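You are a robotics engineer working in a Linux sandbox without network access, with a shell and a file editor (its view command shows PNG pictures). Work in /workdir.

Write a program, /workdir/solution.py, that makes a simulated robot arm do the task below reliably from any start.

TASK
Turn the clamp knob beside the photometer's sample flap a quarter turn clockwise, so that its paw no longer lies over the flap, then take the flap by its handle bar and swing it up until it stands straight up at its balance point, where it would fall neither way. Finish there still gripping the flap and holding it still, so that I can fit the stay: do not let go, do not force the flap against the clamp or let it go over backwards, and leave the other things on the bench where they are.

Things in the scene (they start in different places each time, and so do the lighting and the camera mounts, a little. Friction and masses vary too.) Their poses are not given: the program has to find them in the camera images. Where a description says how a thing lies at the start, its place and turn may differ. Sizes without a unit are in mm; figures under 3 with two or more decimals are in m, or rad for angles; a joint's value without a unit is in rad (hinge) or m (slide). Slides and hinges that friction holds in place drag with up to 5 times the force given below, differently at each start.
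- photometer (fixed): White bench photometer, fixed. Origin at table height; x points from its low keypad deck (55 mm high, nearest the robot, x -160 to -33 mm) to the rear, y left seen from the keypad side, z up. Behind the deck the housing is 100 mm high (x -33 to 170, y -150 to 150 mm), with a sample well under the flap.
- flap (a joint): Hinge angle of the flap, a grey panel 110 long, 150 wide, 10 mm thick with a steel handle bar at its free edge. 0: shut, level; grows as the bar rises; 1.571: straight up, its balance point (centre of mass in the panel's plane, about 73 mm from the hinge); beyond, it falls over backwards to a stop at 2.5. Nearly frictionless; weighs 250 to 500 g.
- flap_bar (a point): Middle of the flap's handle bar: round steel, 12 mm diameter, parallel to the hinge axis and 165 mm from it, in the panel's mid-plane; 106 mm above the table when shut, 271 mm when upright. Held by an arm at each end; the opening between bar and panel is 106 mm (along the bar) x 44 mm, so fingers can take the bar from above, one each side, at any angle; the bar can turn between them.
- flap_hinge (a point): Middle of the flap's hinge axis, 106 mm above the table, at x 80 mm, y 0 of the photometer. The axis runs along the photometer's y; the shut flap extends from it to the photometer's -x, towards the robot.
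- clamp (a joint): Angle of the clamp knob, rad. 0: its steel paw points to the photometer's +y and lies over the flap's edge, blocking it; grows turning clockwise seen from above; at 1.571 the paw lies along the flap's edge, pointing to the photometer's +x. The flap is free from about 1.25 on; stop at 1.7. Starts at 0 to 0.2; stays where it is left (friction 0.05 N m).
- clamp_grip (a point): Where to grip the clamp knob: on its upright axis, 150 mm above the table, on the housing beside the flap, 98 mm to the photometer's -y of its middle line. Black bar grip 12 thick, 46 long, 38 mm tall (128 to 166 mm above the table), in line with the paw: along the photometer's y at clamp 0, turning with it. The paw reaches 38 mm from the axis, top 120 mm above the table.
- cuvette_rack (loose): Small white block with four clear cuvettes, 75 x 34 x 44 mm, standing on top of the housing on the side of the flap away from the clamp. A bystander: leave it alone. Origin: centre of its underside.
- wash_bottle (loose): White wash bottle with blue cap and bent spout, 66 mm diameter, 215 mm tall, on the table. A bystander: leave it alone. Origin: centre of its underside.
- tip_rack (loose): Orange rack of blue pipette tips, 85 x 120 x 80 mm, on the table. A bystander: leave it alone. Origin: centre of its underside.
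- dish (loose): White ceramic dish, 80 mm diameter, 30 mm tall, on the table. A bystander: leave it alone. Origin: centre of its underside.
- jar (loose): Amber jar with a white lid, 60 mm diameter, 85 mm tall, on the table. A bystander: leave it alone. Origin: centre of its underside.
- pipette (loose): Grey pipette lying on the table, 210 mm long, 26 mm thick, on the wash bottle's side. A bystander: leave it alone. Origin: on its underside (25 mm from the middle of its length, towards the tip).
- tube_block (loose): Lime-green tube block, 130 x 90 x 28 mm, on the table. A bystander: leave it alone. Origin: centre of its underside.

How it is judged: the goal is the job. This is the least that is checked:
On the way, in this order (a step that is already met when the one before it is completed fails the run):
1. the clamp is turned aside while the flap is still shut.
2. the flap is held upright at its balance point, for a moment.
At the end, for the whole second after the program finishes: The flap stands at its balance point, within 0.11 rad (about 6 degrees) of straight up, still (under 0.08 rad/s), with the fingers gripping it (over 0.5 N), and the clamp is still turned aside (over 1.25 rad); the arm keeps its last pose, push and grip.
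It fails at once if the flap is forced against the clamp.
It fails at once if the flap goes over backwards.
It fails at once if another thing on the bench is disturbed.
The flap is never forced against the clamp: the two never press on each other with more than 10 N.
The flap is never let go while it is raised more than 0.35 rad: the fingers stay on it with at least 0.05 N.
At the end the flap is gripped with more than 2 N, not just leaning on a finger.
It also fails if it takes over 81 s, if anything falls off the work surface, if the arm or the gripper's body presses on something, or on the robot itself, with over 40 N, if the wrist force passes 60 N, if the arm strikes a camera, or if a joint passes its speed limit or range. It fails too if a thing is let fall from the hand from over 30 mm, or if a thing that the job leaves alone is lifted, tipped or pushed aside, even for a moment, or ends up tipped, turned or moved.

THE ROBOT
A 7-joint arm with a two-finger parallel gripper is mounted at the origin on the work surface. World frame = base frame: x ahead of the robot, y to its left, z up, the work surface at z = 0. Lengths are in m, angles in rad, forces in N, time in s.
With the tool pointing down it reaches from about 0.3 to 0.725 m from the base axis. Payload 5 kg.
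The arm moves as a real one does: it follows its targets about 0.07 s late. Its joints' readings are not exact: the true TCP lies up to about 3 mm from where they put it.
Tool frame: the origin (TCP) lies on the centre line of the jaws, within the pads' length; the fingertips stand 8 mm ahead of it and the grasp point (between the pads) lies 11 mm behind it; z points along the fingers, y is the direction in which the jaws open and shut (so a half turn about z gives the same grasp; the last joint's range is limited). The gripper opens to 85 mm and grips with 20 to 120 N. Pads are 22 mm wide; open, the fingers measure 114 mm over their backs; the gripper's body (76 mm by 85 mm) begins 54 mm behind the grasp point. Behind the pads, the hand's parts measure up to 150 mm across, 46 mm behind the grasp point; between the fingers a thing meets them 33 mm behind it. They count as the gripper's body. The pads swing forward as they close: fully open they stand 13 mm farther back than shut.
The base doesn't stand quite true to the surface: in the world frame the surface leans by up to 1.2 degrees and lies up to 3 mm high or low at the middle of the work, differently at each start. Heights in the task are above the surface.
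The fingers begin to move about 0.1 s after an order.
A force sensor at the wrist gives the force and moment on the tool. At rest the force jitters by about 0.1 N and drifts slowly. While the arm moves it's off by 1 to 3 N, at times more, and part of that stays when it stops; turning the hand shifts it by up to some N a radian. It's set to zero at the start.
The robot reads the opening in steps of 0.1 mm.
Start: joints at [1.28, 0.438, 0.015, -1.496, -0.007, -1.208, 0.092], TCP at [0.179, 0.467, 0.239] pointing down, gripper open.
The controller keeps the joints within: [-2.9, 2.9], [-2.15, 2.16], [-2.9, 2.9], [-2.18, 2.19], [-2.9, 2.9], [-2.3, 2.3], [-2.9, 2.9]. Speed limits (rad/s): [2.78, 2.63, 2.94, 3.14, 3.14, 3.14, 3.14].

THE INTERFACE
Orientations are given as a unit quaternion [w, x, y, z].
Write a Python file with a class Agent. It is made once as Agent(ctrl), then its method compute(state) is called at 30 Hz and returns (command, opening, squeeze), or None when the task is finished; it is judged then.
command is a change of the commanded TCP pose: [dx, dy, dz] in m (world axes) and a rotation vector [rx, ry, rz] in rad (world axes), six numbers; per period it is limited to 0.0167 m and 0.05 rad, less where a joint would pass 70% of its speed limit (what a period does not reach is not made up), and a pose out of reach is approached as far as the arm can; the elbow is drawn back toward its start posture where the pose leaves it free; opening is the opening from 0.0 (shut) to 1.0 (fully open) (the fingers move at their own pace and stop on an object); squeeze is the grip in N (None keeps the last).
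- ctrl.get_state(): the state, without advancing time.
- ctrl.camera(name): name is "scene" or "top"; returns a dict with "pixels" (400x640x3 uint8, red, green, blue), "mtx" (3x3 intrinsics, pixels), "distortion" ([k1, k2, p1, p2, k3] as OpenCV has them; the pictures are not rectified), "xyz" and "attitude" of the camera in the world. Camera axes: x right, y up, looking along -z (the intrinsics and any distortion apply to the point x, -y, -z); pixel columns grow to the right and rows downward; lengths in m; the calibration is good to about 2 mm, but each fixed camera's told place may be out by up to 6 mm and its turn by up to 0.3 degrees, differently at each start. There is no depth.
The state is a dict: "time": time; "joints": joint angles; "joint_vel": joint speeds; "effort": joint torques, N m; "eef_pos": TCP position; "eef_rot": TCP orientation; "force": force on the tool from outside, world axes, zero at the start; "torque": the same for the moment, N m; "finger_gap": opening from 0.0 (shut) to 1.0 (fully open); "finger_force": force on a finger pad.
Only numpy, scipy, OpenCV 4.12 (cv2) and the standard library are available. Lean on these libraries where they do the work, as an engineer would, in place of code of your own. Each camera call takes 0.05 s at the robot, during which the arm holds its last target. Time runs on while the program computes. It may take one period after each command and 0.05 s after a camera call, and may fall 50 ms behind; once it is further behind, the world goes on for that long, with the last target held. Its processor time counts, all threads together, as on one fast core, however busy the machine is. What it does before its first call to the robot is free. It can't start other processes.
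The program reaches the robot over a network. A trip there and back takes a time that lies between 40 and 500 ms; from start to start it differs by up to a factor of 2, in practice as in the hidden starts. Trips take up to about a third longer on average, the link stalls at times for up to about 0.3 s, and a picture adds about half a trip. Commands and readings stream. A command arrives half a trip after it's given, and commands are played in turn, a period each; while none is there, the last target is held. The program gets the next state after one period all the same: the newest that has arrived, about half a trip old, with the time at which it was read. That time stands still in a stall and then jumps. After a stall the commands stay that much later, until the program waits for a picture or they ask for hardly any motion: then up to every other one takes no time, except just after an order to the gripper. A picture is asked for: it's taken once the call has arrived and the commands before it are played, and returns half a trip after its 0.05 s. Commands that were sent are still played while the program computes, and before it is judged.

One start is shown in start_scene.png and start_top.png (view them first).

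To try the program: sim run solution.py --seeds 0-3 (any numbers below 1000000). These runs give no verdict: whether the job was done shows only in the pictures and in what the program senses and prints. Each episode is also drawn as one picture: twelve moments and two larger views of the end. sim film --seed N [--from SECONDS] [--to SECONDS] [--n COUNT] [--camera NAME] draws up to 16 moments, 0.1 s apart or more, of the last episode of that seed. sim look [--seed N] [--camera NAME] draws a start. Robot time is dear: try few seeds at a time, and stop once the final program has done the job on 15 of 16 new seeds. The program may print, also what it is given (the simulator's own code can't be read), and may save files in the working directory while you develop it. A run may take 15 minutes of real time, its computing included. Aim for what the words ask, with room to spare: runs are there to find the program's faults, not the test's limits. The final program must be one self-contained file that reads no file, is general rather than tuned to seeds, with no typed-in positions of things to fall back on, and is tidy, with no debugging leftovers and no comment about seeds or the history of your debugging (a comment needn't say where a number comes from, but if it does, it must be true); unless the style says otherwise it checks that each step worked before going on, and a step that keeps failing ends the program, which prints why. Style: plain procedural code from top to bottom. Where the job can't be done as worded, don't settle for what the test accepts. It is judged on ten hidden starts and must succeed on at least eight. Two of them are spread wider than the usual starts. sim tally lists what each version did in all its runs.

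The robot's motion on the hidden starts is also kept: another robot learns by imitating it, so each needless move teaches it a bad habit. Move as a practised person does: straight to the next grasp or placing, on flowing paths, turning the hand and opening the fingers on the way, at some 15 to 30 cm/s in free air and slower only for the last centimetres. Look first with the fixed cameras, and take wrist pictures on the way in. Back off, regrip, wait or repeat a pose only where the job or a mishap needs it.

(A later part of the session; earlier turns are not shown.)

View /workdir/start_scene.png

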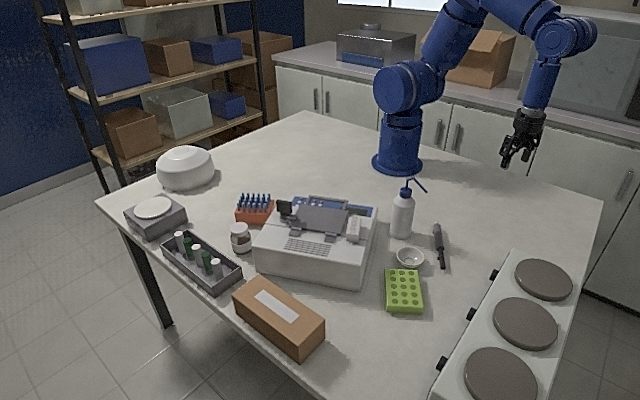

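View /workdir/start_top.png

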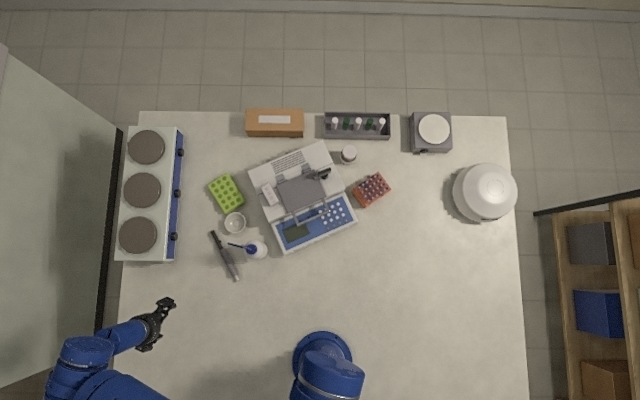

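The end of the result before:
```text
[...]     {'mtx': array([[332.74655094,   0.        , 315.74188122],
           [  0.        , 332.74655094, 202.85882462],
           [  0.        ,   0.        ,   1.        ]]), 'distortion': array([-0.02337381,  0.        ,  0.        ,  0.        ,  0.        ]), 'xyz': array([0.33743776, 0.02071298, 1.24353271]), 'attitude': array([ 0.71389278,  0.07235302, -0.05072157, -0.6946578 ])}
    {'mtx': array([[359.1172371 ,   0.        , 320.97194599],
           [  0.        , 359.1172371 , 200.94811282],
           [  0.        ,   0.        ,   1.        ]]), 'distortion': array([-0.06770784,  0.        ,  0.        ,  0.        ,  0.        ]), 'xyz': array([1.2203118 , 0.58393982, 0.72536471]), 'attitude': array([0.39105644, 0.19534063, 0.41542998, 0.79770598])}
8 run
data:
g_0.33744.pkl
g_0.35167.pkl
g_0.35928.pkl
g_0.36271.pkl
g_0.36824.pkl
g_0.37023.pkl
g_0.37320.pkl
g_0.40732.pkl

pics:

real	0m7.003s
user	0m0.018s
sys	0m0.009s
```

```bash
cd /workdir; i=0; for k in 37023 37320 35928 35167 36824 36271 40732 33744; do mv data/g_0.$k.pkl data/s$i.pkl; i=$((i+1)); done
cat > util.py <<'E'
import numpy as np, cv2, pickle
from scipy.spatial.transform import Rotation as R
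def proj(c,P):
    Rm=R.from_quat(c['attitude'],scalar_first=True).as_matrix()@np.diag([1,-1,-1.])
    p=(np.atleast_2d(P)-c['xyz'])@Rm
    return cv2.projectPoints(p,np.zeros(3),np.zeros(3),c['mtx'],c['distortion'])[0].reshape(-1,2)
def load(i): return pickle.load(open(f'data/s{i}.pkl','rb'))
E
cat > v.py <<'E'
from util import *
for n in('top','scene'):
    t=[]
    for i in range(8):
        c=load(i)[n]; u,v=proj(c,[.56,0.05,.1])[0].astype(int)
        t.append(cv2.resize(c['pixels'][v-80:v+80,u-100:u+100,::-1],None,fx=2.5,fy=2.5,interpolation=cv2.INTER_CUBIC))
    cv2.imwrite(f'pics/m_{n}.png',np.vstack([np.hstack(t[:4]),np.hstack(t[4:])]))
E
python3 v.py
```

View /workdir/pics/m_top.png

View /workdir/pics/m_scene.png

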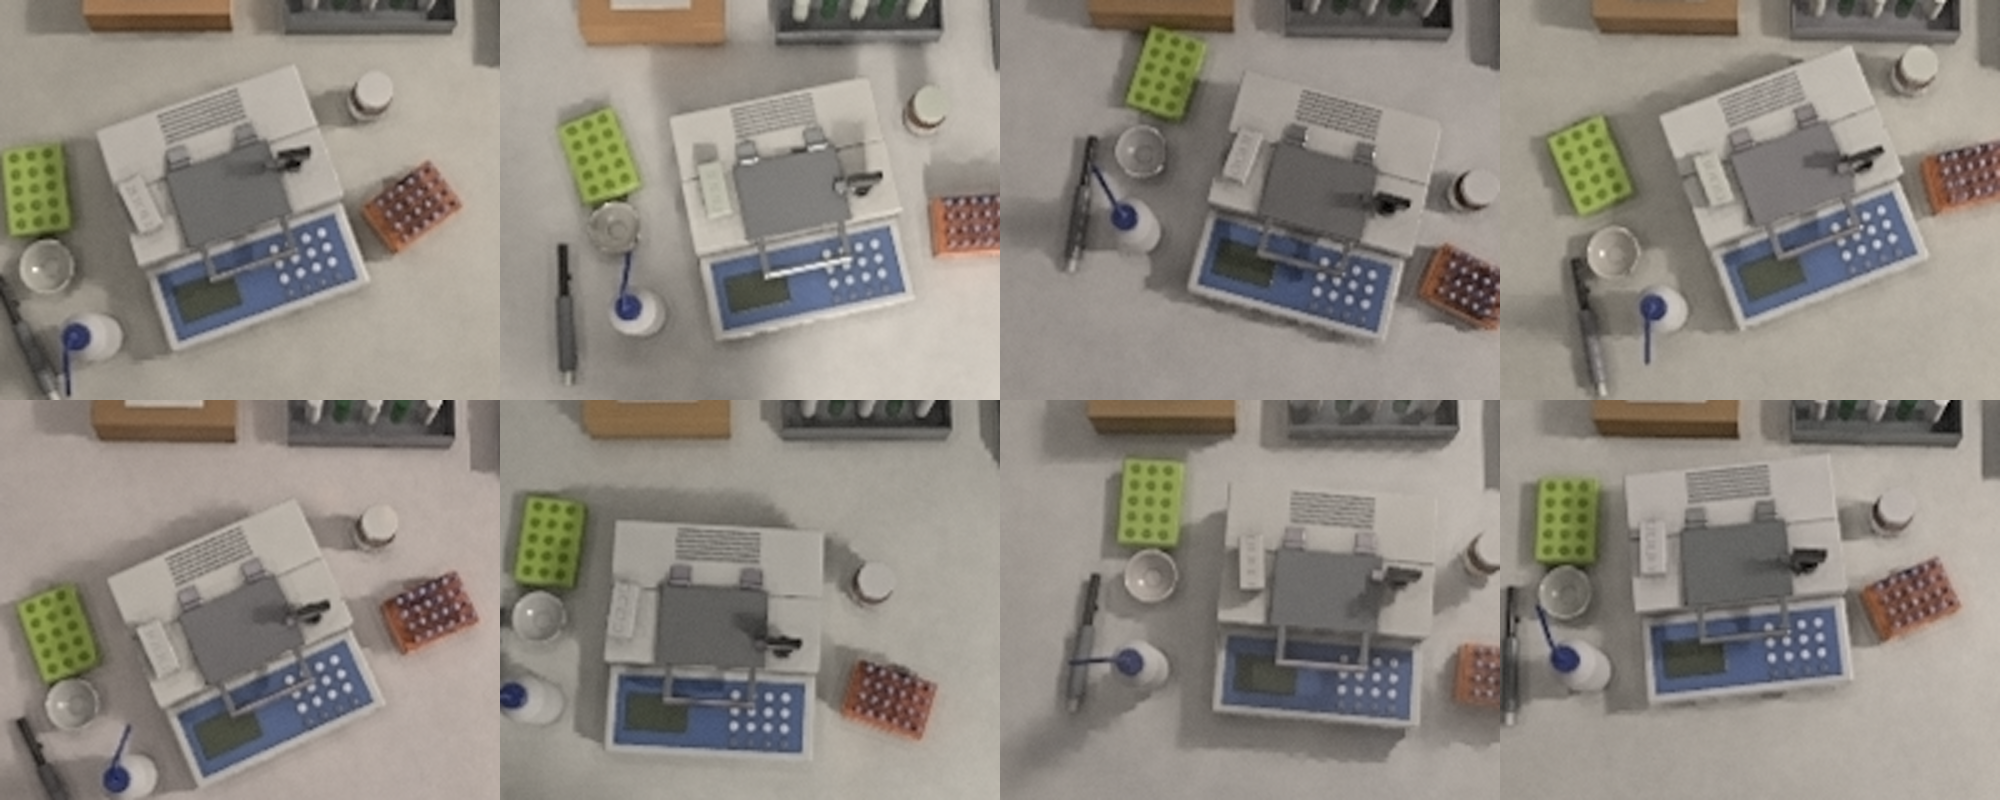

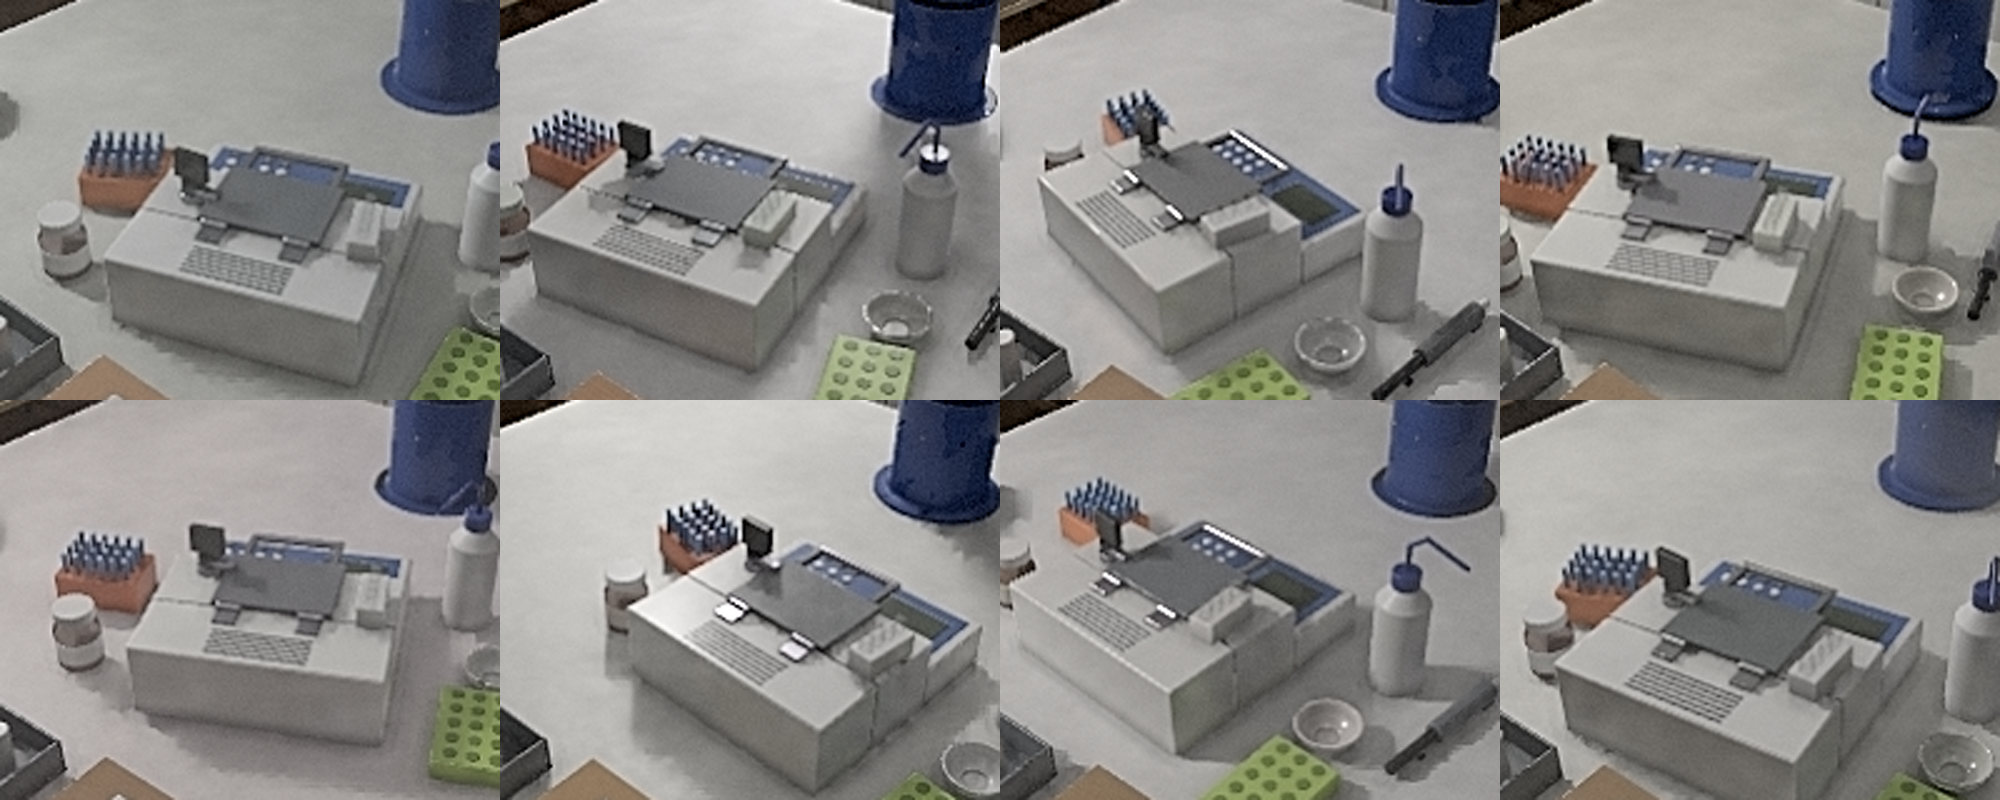

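```bash
cd /workdir; cat >> util.py <<'E'
def rect(c,pose,z,xr,yr,res):
    xs=np.arange(xr[1],xr[0],-res); ys=np.arange(yr[1],yr[0],-res)
    X,Y=np.meshgrid(xs,ys,indexing='ij')
    P=np.stack([X,Y,np.full_like(X,z)],-1).reshape(-1,3)
    P=R.from_euler('z',pose[2]).apply(P)+[pose[0],pose[1],0]
    uv=proj(c,P).reshape(*X.shape,2).astype(np.float32)
    return cv2.remap(c['pixels'],uv,None,cv2.INTER_CUBIC)
def coarse(c):
    res=.003
    im=rect(c,(0,0,0),.056,(.2,.9),(-.45,.45),res).astype(float)
    m=((im[...,2]-im[...,0])/(im.sum(-1)+1)>.08).astype(np.uint8)
    m=cv2.morphologyEx(m,cv2.MORPH_CLOSE,np.ones((5,5)))
    cs=cv2.findContours(m,cv2.RETR_EXTERNAL,cv2.CHAIN_APPROX_NONE)[0]
    k=max(cs,key=cv2.contourArea)[:,0]
    (x,y),(w,h),a=cv2.minAreaRect(np.float32(np.c_[.9-k[:,1]*res,.45-k[:,0]*res]))
    if w>h: a-=90;w,h=h,w
    a=np.radians(a); print(x,y,w,h,a)
    return x+.097*np.cos(a),y+.097*np.sin(a),a
E
cat > v.py <<'E'
from util import *
t=[];u=[];s=[]
for i in range(8):
    d=load(i);c=d['top'];p=coarse(c)
    t.append(rect(c,p,.056,(-.2,.2),(-.2,.2),.0005));u.append(rect(c,p,.111,(-.2,.2),(-.2,.2),.0005));s.append(rect(d['scene'],p,.111,(-.2,.2),(-.2,.2),.001))
o=np.hstack([np.mean(t,0),np.mean(u,0)]).astype(np.uint8)[...,::-1]
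cv2.imwrite('pics/a.png',o)
u=[x[::2,::2] for x in u]
cv2.imwrite('pics/b.png',np.vstack([np.hstack(u[:4]),np.hstack(s[:4]),np.hstack(u[4:]),np.hstack(s[4:])])[...,::-1])
E
python3 v.py
```

View /workdir/pics/a.png

View /workdir/pics/b.png

```text
0.4591500163078308 0.04455000162124634 0.09486833959817886 0.26278528571128845 0.32175120525749545
0.45562437176704407 -0.02601228654384613 0.09242772310972214 0.26119622588157654 0.19270091028741265
0.4605883061885834 -0.016147077083587646 0.09531649947166443 0.26339367032051086 -0.24497859603809996
0.49187299609184265 -0.050686657428741455 0.09362571686506271 0.2626178562641144 0.38515740896578327
0.4134095013141632 0.01507297158241272 0.09284437447786331 0.26270824670791626 0.42877815669803176
0.40632593631744385 0.11280155181884766 0.09454536437988281 0.26374199986457825 -0.06442666045897892
0.44699999690055847 -0.04649999737739563 0.078000009059906 0.26100000739097595 0.0
0.49909570813179016 0.05797310173511505 0.09510133415460587 0.26291802525520325 0.13082726424030297
```

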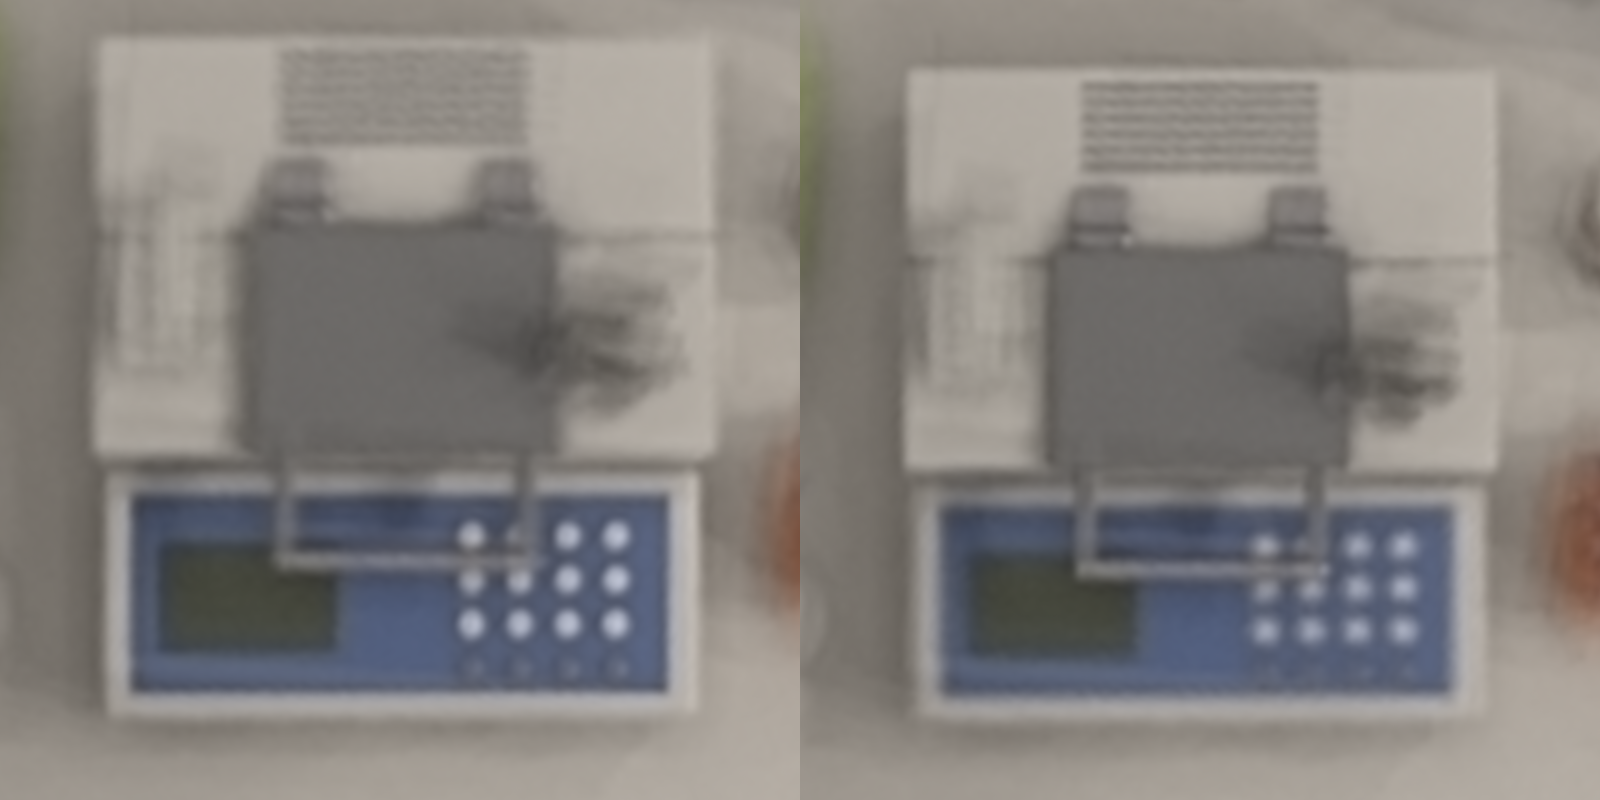

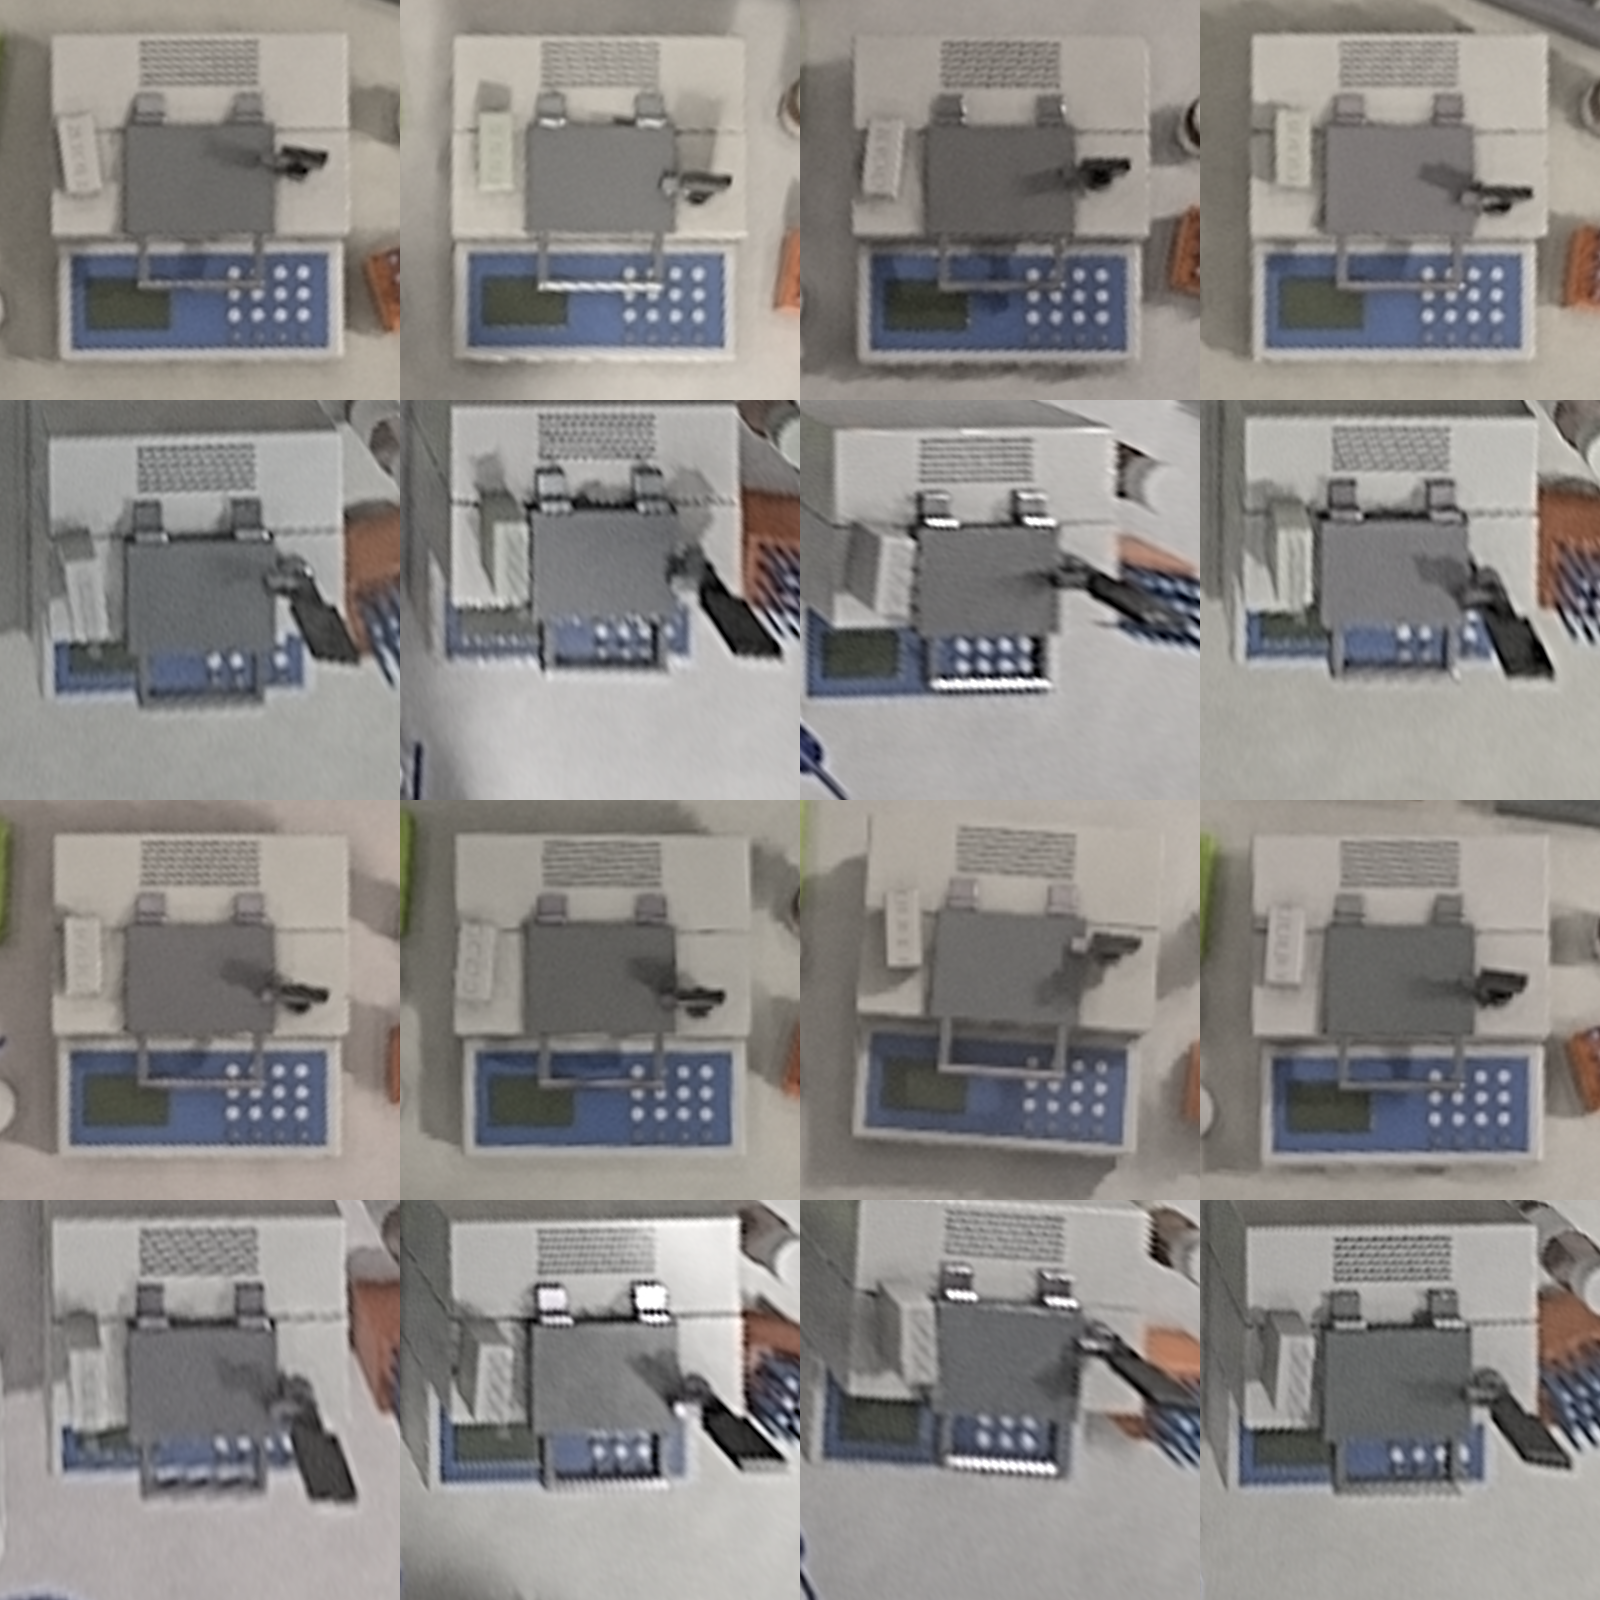

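```bash
cd /workdir; cat > v.py <<'E'
from util import *
u=[];s=[]
for i in range(8):
    d=load(i);c=d['top'];p=coarse(c)
    a=rect(c,(0,0,0),.01,(-.14,.14),(-.14,.14),.0007)[:400,:400].copy(); cv2.circle(a,(200,200),150,(255,0,0));u.append(a)
    s.append(rect(c,p,.166,(-.04,.08),(-.16,-.04),.0003)[:400,:400])
cv2.imwrite('pics/b.png',np.vstack([np.hstack(u[:4]),np.hstack(u[4:]),np.hstack(s[:4]),np.hstack(s[4:])])[...,::-1])
E
python3 v.py >/dev/null
```

View /workdir/pics/b.png

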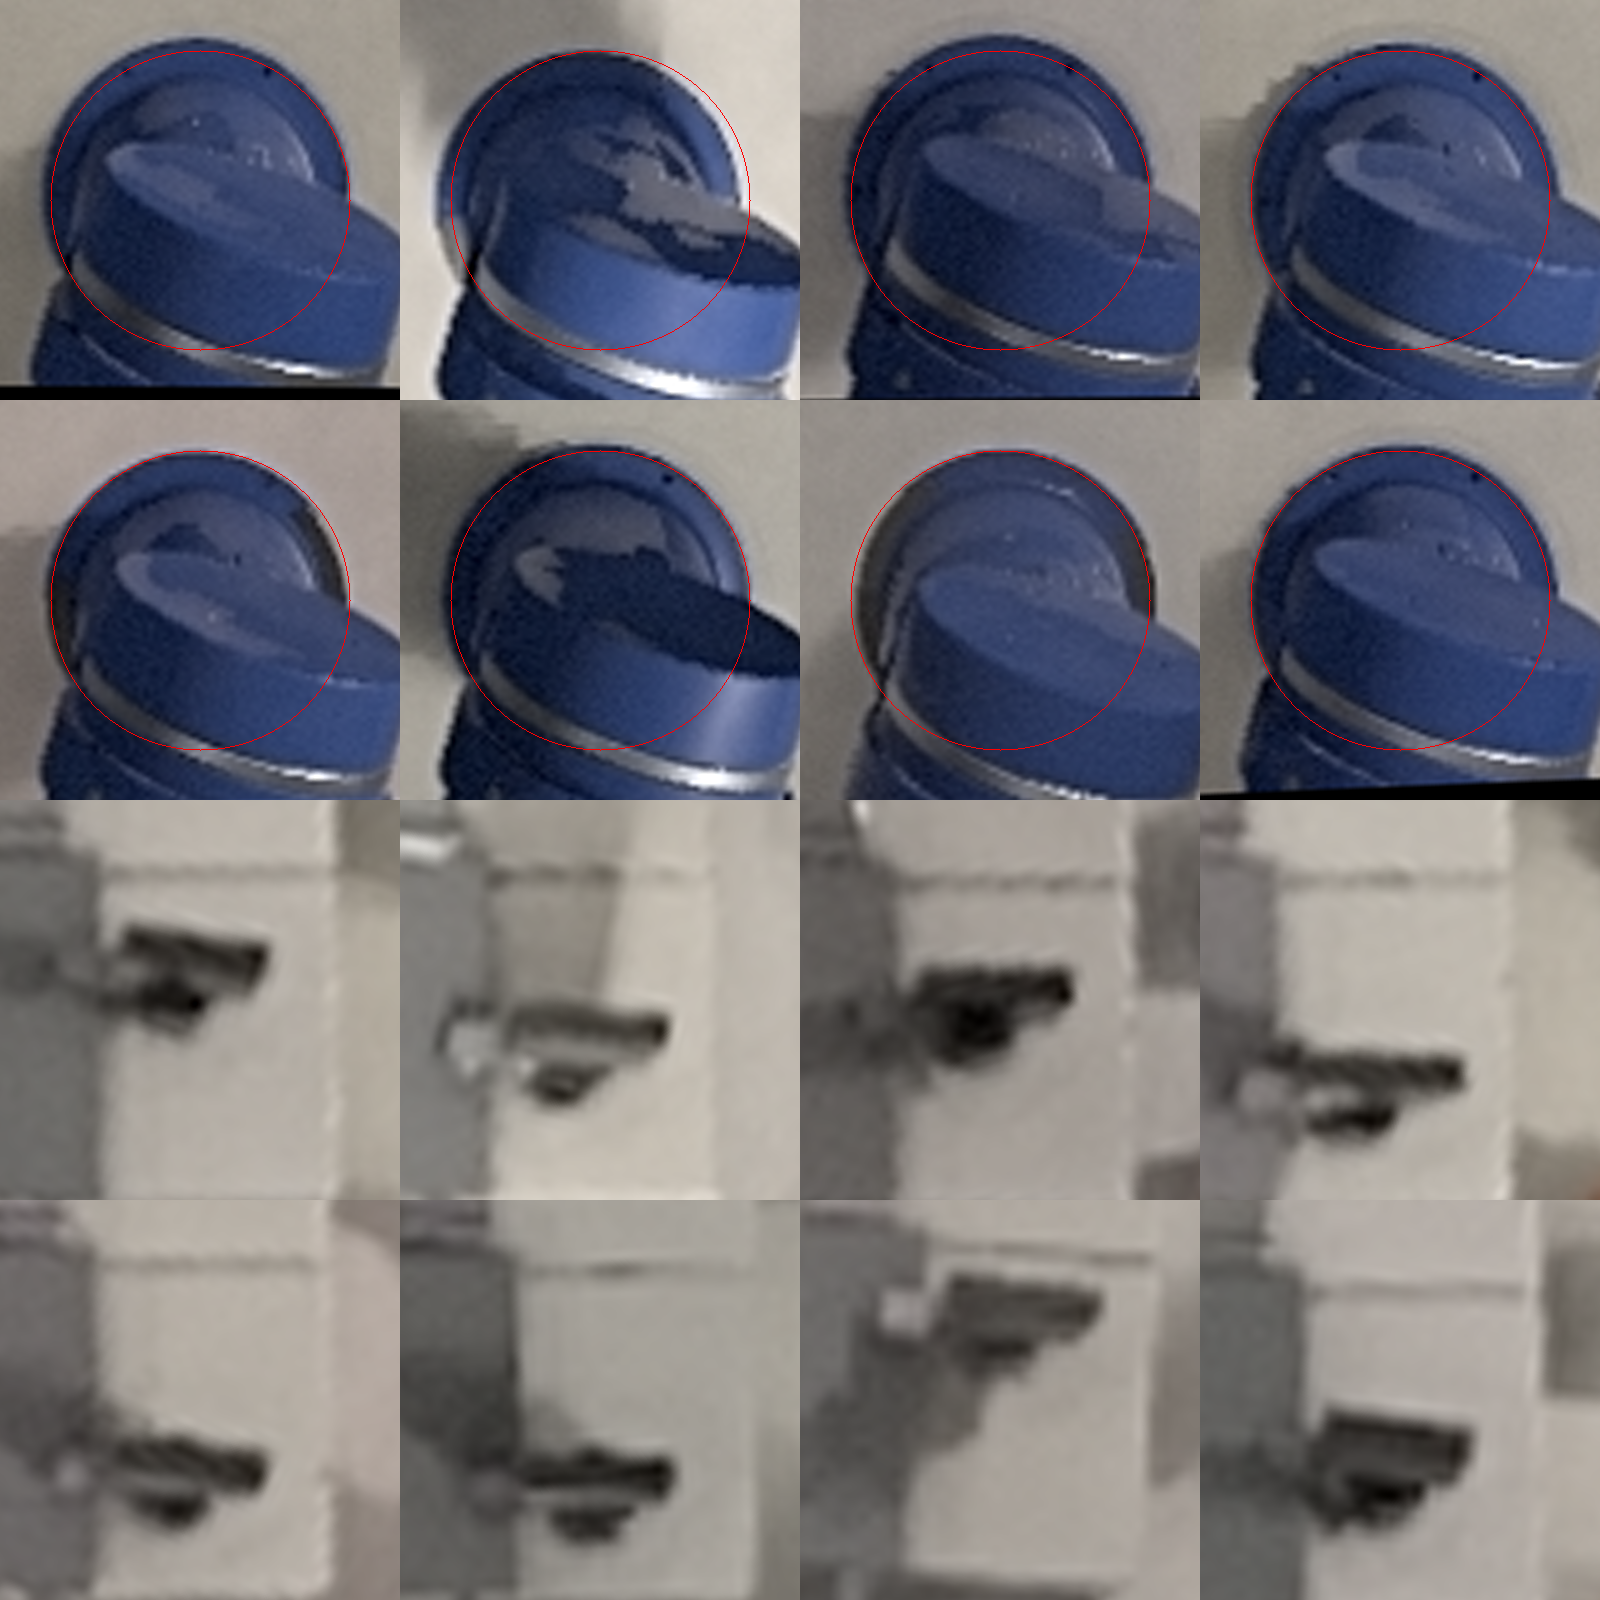

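```bash
cd /workdir; cat > vis.py <<'E'
"""Turn the photometer's clamp aside, then raise its flap and hold it upright."""
import cv2
import numpy as np
from scipy.interpolate import BSpline
from scipy.ndimage import map_coordinates
from scipy.optimize import minimize
from scipy.spatial.transform import Rotation

# The photometer in its own frame. Rectangles are (x from, x to, half width, height).
KEYPAD = (-0.148, -0.048, 0.135, 0.056)
FLAP = (-0.035, 0.075, 0.075, 0.111)
HINGE = np.array([0.080, 0.0, 0.106])
BAR_RADIUS = 0.165                  # from the hinge axis
KNOB_Y = -0.098
KNOB_TOP = 0.166
KNOB_LENGTH = 0.046
THICKNESS = 0.012                   # of both the knob and the bar
BASE_RADIUS = 0.107                 # the robot's foot flange
BASE_HEIGHT = 0.010
UP = np.array([0.0, 0.0, 1.0])


class StepFailed(Exception):
    """A step did not work and the job cannot go on."""


def about_z(angle):
    return Rotation.from_euler("z", angle)


# ---------------------------------------------------------------- seeing

def project(camera, points):
    """Pixel columns and rows of world points (..., 3)."""
    axes = Rotation.from_quat(camera["attitude"], scalar_first=True).as_matrix()
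    local = (points - camera["xyz"]) @ axes * [1, -1, -1]
    flat = local[..., :2] / local[..., 2:]
    k1, k2, _, _, k3 = camera["distortion"]
    flat = flat * np.polyval([k3, k2, k1, 1], (flat ** 2).sum(-1, keepdims=True))
    return flat @ camera["mtx"][:2, :2].T + camera["mtx"][:2, 2]


def sample(camera, image, points):
    """Values of a one-channel image at world points (..., 3)."""
    pixels = project(camera, points)
    return map_coordinates(image, [pixels[..., 1], pixels[..., 0]], order=1, mode="nearest")


def edge(start, end, height):
    """Points along a level edge and their normals, which point to its right."""
    start, end = np.append(start, height), np.append(end, height)
    length = np.linalg.norm(end - start)
    points = np.linspace(start, end, int(length / 0.003) + 2)
    normal = np.cross(end - start, UP) / length
    return np.stack([points, np.broadcast_to(normal, points.shape)])


def rectangle(near, far, half, height):
    corners = [(near, -half), (far, -half), (far, half), (near, half)]
    return np.hstack([edge(corners[i - 1], corners[i], height) for i in range(4)])


def contrast(camera, outline, poses):
    """How much lighter it is just outside an outline than inside, for each (x, y, yaw)."""
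    poses = np.atleast_2d(poses)
    turns = about_z(poses[:, 2]).as_matrix().transpose(0, 2, 1)
    points = outline[0] @ turns + (poses * [1, 1, 0])[:, None]
    step = 0.002 * outline[1] @ turns
    outside = sample(camera, camera["grey"], points + step)
    inside = sample(camera, camera["grey"], points - step)
    return (outside - inside).mean(1) / camera["level"]


def fit_outline(camera, outline, guesses):
    """The (x, y, yaw) at which a dark outline fits best, from the best guess, and its contrast."""
    start = guesses[np.argmax(contrast(camera, outline, guesses))]
    simplex = start + np.vstack([np.zeros(3), np.diag([0.002, 0.002, 0.02])])
    fit = minimize(lambda pose: -contrast(camera, outline, pose)[0], start, method="Nelder-Mead",
                   options={"initial_simplex": simplex, "xatol": 2e-4, "maxfev": 120})
    return fit.x, -fit.fun


def grid(*axes):
    return np.stack(np.meshgrid(*axes, indexing="ij"), -1).reshape(-1, len(axes))


def take_picture(ctrl):
    """The top picture, its camera's place corrected by where it shows the robot's foot."""
    camera = dict(ctrl.camera("top"))
    camera["grey"] = cv2.cvtColor(camera["pixels"], cv2.COLOR_RGB2GRAY).astype(np.float32)
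    camera["level"] = np.percentile(camera["grey"], 85)
    normals = about_z(np.linspace(-1.3, 1.8, 80)).apply([1.0, 0.0, 0.0])
    rim = np.stack([BASE_RADIUS * normals + BASE_HEIGHT * UP, normals])
    shifts = np.linspace(-0.012, 0.012, 9)
    pose, score = fit_outline(camera, rim, grid(shifts, shifts, [0.0]))
    print('base', pose.round(4), score) #DBG
    if score > 0.1 and np.hypot(*pose[:2]) < 0.016:
        camera["xyz"] = camera["xyz"] - pose * [1, 1, 0]
    return camera


def find_keypad(camera):
    """Rough (x, y, yaw) of the photometer, by matching its blue keypad in a plan view."""
    cell, half = 0.006, 28
    near, far, width, height = KEYPAD
    xs, ys = np.arange(0.08, 0.90, cell), np.arange(-0.55, 0.55, cell)
    colours = camera["pixels"].astype(np.float32)
    blue = np.clip((colours[..., 2] - colours[..., 0]) / (colours.sum(-1) + 30), -0.05, 0.15)
    plan = sample(camera, blue, grid(xs, ys, [height])).reshape(len(xs), len(ys))
    span = cell * np.arange(-half, half + 1)
    matches = []
    for yaw in np.radians(np.arange(-75, 76, 3)):
        local = about_z(-yaw).apply(grid(span, span, [0.0]))
        depth = np.min([(far - near) / 2, width] - np.abs(local[:, :2]), axis=1)
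        template = np.clip(depth / cell + 0.5, 0, 1).reshape(len(span), -1).astype(np.float32)
        _, score, _, (col, row) = cv2.minMaxLoc(cv2.matchTemplate(plan, template, cv2.TM_CCOEFF))
        middle = np.array([xs[row + half], ys[col + half], 0.0])
        x, y, _ = middle - about_z(yaw).apply([(near + far) / 2, 0, 0])
        matches.append((score, x, y, yaw))
    return np.array(max(matches)[1:])


def locate(ctrl):
    """The photometer's origin and yaw, the knob's axis at table height and the clamp's angle."""
    body_outline = np.hstack([rectangle(*KEYPAD), rectangle(*FLAP)])
    # Only the rear edge and outer end of the knob's top stand against the white housing.
    rear, end = THICKNESS / 2, KNOB_LENGTH / 2
    knob_outline = np.hstack([edge((rear, 0.002 - end), (rear, end - 0.004), KNOB_TOP),
                              edge((0.002 - rear, -end), (rear - 0.002, -end), KNOB_TOP)])
    for _ in range(3):
        camera = take_picture(ctrl)
        shifts = np.linspace(-0.009, 0.009, 7)
        guesses = find_keypad(camera) + grid(shifts, shifts, np.linspace(-0.05, 0.05, 5))
        body, body_score = fit_outline(camera, body_outline, guesses)
        origin, yaw = body * [1, 1, 0], body[2]

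        # The knob may stand anywhere along the flap's edge.
        local = grid(np.arange(FLAP[0], FLAP[1], 0.001), [KNOB_Y], np.linspace(-0.2, 0.0, 5))
        knob, knob_score = fit_outline(camera, knob_outline, body + about_z(yaw).apply(local))
        knob_x, knob_y, knob_turn = about_z(-yaw).apply(knob - body)
        print('body', body.round(4), round(body_score,3), 'knob', np.round([knob_x, knob_y, knob_turn, knob_score],4)) #DBG
        if body_score > 0.12 and knob_score > 0.12 and abs(knob_y - KNOB_Y) < 0.006:
            axis = origin + about_z(yaw).apply([knob_x, KNOB_Y, 0.0])
            return origin, yaw, axis, np.clip(-knob_turn, 0.0, 0.2)
    raise StepFailed("the photometer and its clamp knob were not found in the top picture")
E
cat > v.py <<'E'
from util import *
import vis,time,sys
class C:
    def __init__(s,d): s.d=d
    def camera(s,n): return s.d[n]
for i in range(8):
    d=load(i);t=time.process_time();o,yaw,ax,a=vis.locate(C(d));print(i,'t',time.process_time()-t)
    cam=vis.take_picture(C(d));b=np.array([*o[:2],yaw])
    for r in (vis.KEYPAD,vis.FLAP):
        p,s=vis.fit_outline(cam,vis.rectangle(*r),b[None]);print('   ',(vis.about_z(-yaw).apply(p-b)*1000).round(1),s)
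    n=vis.about_z(np.linspace(-1.3, 1.8, 80)).apply([1.0, 0.0, 0.0])
    print('   R',[round(float(vis.fit_outline(cam,np.stack([r*n+.01*vis.UP,n]),np.zeros((1,3)))[1]),3) for r in np.arange(.104,.1115,.001)])
E
python3 v.py
```

```text
base [ 0.0063  0.0037 -0.004 ] 0.35097262263298035
body [0.5462 0.0735 0.3305] 0.204 knob [ 0.0313 -0.0984 -0.1855  0.4854]
0 t 0.08412178999999997
base [ 0.0063  0.0037 -0.004 ] 0.35097262263298035
    [-0.2 -0.3 -0.8] 0.2899031341075897
    [  1.    0.8 -10.5] 0.09049509465694427
   R [0.333, 0.342, 0.349, 0.351, 0.342, 0.329, 0.311, 0.291]
base [-0.0029  0.0094  0.014 ] 0.38053929805755615
body [ 0.5555 -0.0165  0.1882] 0.172 knob [ 0.0109 -0.0973 -0.1579  0.3247]
1 t 0.08510666000000011
base [-0.0029  0.0094  0.014 ] 0.38053929805755615
    [-0.1  0.1  1.1] 0.22843612730503082
    [ 0.4 -0.1 -2.2] 0.09386231005191803
   R [0.363, 0.379, 0.385, 0.381, 0.367, 0.346, 0.316, 0.288]
base [0.0085 0.0019 0.0151] 0.3295830488204956
body [ 0.5472 -0.0407 -0.2444] 0.174 knob [ 0.0227 -0.0995 -0.0225  0.4856]
2 t 0.07866152999999998
base [0.0085 0.0019 0.0151] 0.3295830488204956
    [-0.  -0.8 -3.3] 0.25265052914619446
    [  0.5   0.7 -10. ] 0.06877927482128143
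   R [0.322, 0.325, 0.332, 0.33, 0.323, 0.31, 0.296, 0.278]
base [ 0.0028 -0.0026  0.01  ] 0.2990221083164215
body [ 0.5798 -0.0093  0.3888] 0.186 knob [-0.0043 -0.0976 -0.05    0.4713]
3 t 0.0780341200000001
base [ 0.0028 -0.0026  0.01  ] 0.2990221083164215
    [-0.1 -1.  -4.3] 0.277042955160141
    [  0.5   2.2 -25.1] 0.07591521739959717
   R [0.282, 0.293, 0.3, 0.299, 0.293, 0.279, 0.263, 0.242]
base [-0.0033  0.0028  0.0079] 0.39929839968681335
body [0.5066 0.0542 0.4298] 0.204 knob [-0.0005 -0.098  -0.1852  0.4252]
4 t 0.0766874999999998
base [-0.0033  0.0028  0.0079] 0.39929839968681335
    [-0.2 -0.4 -1.5] 0.28419923782348633
    [ 1.   0.9 -5.1] 0.10137775540351868
   R [0.425, 0.424, 0.416, 0.402, 0.381, 0.36, 0.341, 0.323]
base [0.0021 0.0033 0.0046] 0.3138449788093567
body [ 0.503   0.1037 -0.067 ] 0.205 knob [-0.0034 -0.1001 -0.0959  0.3705]
5 t 0.07876923000000002
base [0.0021 0.0033 0.0046] 0.3138449788093567
    [-0.3  0.   0.4] 0.2743130624294281
    [ 1.3 -0.1  0.7] 0.11751137673854828
   R [0.293, 0.304, 0.312, 0.314, 0.31, 0.3, 0.287, 0.27]
base [-0.0018 -0.0045 -0.0039] 0.3997827470302582
body [ 0.5582 -0.0475 -0.066 ] 0.138 knob [ 0.0438 -0.0992 -0.0525  0.3761]
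6 t 0.07972617000000004
base [-0.0018 -0.0045 -0.0039] 0.3997827470302582
    [-0.1 -0.9 -4.4] 0.2189389169216156
    [  3.5   2.4 -29.2] 0.048169929534196854
   R [0.42, 0.423, 0.415, 0.4, 0.377, 0.352, 0.325, 0.298]
base [ 0.0015 -0.0023 -0.0142] 0.32874301075935364
body [0.595  0.0746 0.1341] 0.186 knob [ 0.0058 -0.1004 -0.1114  0.4531]
7 t 0.08119042999999992
base [ 0.0015 -0.0023 -0.0142] 0.32874301075935364
    [ 0.1 -0.3 -0.5] 0.25410959124565125
    [ -0.3   0.8 -15.2] 0.09496033936738968
   R [0.308, 0.32, 0.328, 0.342, 0.323, 0.311, 0.292, 0.275]
```

```bash
cd /workdir; python3 - <<'E'
s=open('vis.py').read()
a=s.index("    flat = local[..., :2] /"); b=s.index("def sample")
s=s[:a]+'''    pixels, _ = cv2.projectPoints(local.reshape(-1, 3), np.zeros(3), np.zeros(3),
                                  camera["mtx"], camera["distortion"])
    return pixels.reshape(*points.shape[:-1], 2)


'''+s[b:]
s=s.replace("np.hstack([rectangle(*KEYPAD), rectangle(*FLAP)])","rectangle(*KEYPAD)").replace("0.107 ","0.106 ")
open('vis.py','w').write(s)
E
cat > mot.py <<'E'


# ---------------------------------------------------------------- moving
PERIOD = 1 / 30
FULL_GAP = 0.085

def send(arm, pos=None, rot=None):
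    """Command a pose for one period (by default the last one) and take in the next state."""
    pos = arm["pos"] if pos is None else pos
    rot = arm["rot"] if rot is None else rot
    command = np.concatenate([pos - arm["pos"], (rot * arm["rot"].inv()).as_rotvec()])
    arm["pos"], arm["rot"] = pos, rot
    arm["state"] = yield command, arm["gap"] / FULL_GAP, arm["squeeze"]
    LOG.append(dict(arm["state"], cp=pos, cr=rot.as_quat(), ph=PH[0])) #DBG

def hand_down(yaw):
    """The hand pointing down, its jaws opening along the given heading."""
    return about_z(yaw + np.pi / 2) * Rotation.from_euler("x", np.pi)

def smooth(u):
    u = np.clip(u, 0, 1)
    return u * u * (3 - 2 * u)

def travel(arm, via, rot, T):
    pts = np.array([arm["pos"], *via])
    k = len(pts) - 1
    curve = BSpline([0] * (k + 1) + [1] * (k + 1), pts, k)
    r0 = arm["rot"]; rv = (rot * r0.inv()).as_rotvec()
    for u in np.linspace(0, 1, int(T / PERIOD)):
        yield from send(arm, curve(smooth(u)), Rotation.from_rotvec(rv * smooth((u - .25) / .55)) * r0)

def wait(arm, T):
    for _ in range(int(T/PERIOD)): yield from send(arm)

def job(ctrl, state):
    arm = dict(state=state, pos=state["eef_pos"], rot=Rotation.from_quat(state["eef_rot"], scalar_first=True), gap=0.042, squeeze=20)
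    origin, yaw, axis, a = locate(ctrl)
    PH[0]='go'
    yield from travel(arm, [arm["pos"] + 0.1 * UP, axis + 0.36 * UP, axis + .26*UP, axis + 0.141 * UP], hand_down(yaw - a), 4.5)
    yield from wait(arm, .6)
    PH[0]='close'
    arm["gap"] = 0
    yield from wait(arm, 1.5)
    PH[0]='wig'
    p=arm["pos"]
    for u in np.linspace(0,2*np.pi,90): yield from send(arm,p+.003*np.sin(u)*arm["rot"].apply([0,1,0]))
    PH[0]='turn'
    for u in np.linspace(0,1,60): yield from send(arm,rot=hand_down(yaw-a-(np.pi/2-a)*smooth(u)))
    yield from wait(arm, .5)
    PH[0]='open'
    arm["gap"] = .038
    yield from wait(arm, .6)
    PH[0]='go2'
    F=about_z(yaw); hinge=origin+F.apply(HINGE)-.013*UP; bar=hinge+F.apply([-BAR_RADIUS,0,0])
    yield from travel(arm, [arm["pos"] + 0.09 * UP, bar + 0.14 * UP, bar+.07*UP, bar], hand_down(yaw), 3.5)
    yield from wait(arm, .6)
    PH[0]='close2'
    arm["gap"] = 0
    yield from wait(arm, 1.5)
    PH[0]='lift'
    for u in np.linspace(0,1,90):
        t=np.pi/2*smooth(u)
        yield from send(arm,hinge+BAR_RADIUS*F.apply([-np.cos(t),0,np.sin(t)]))
    PH[0]='hold'
    yield from wait(arm, 1)
    import pickle; pickle.dump(dict(log=LOG,loc=(origin,yaw,axis,a),top=ctrl.camera('top'),scene=ctrl.camera('scene')),open('data/log_%.3f.pkl'%origin[0],'wb'))

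LOG=[];PH=['']
class Agent:
    def __init__(self, ctrl):
        self.ctrl, self.steps = ctrl, None
        LOG.clear()
    def compute(self, state):
        try:
            if self.steps is None:
                self.steps = job(self.ctrl, state)
                return next(self.steps)
            return self.steps.send(state)
        except StopIteration:
            return None
E
cat vis.py mot.py > exp.py; sim run exp.py --seeds 7
cat > show.py <<'E'
from util import *
import sys
np.set_printoptions(suppress=True,linewidth=200,precision=1,floatmode='fixed',sign=' ')
d=pickle.load(open(sys.argv[1],'rb'));o,yaw=d['loc'][:2];F=R.from_euler('z',-yaw)
for i,s in enumerate(d['log']):
    if i%(int(sys.argv[2])*(3 if s['ph'].startswith('go') else 1)): continue
    r=R.from_quat(s['eef_rot'],scalar_first=True)
    print(i,s['ph'],'%.2f'%s['time'],F.apply(s['cp']-o)*1e3,F.apply(s['eef_pos']-s['cp'])*1e3,'%.3f'%(r*R.from_quat(s['cr']).inv()).magnitude(),'F',F.apply(s['force']),'Tz %.2f g %.1f ff %.1f'%(s['torque'][2],s['finger_gap']*85,s['finger_force']))
print(np.array2string(s['joints'],precision=2))
E
python3 show.py data/log_*.pkl 3
```

```text
seed 7: stopped at 9.02 s: the force at the wrist passed 60 N (9.02 s, 0.08 s of it while the program computed)
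  peaks (forces smoothed over 0.04 s; joint_speed as a share of its limit): {'wrist_N': 60.14, 'joint_speed': 0.34}
  printed:
    base [ 0.0026 -0.0024  0.0203] 0.3265089690685272
    body [0.5941 0.0744 0.1335] 0.254 knob [ 0.0057 -0.1001 -0.1109  0.4531]
seed 7 drawn, picture: /workdir/pics/film_9_7.png
1 run
Traceback (most recent call last):
  File "/workdir/show.py", line 4, in <module>
    d=pickle.load(open(sys.argv[1],'rb'));o,yaw=d['loc'][:2];F=R.from_euler('z',-yaw)
                  ~~~~^^^^^^^^^^^^^^^^^^
FileNotFoundError: [Errno 2] No such file or directory: 'data/log_*.pkl'
```

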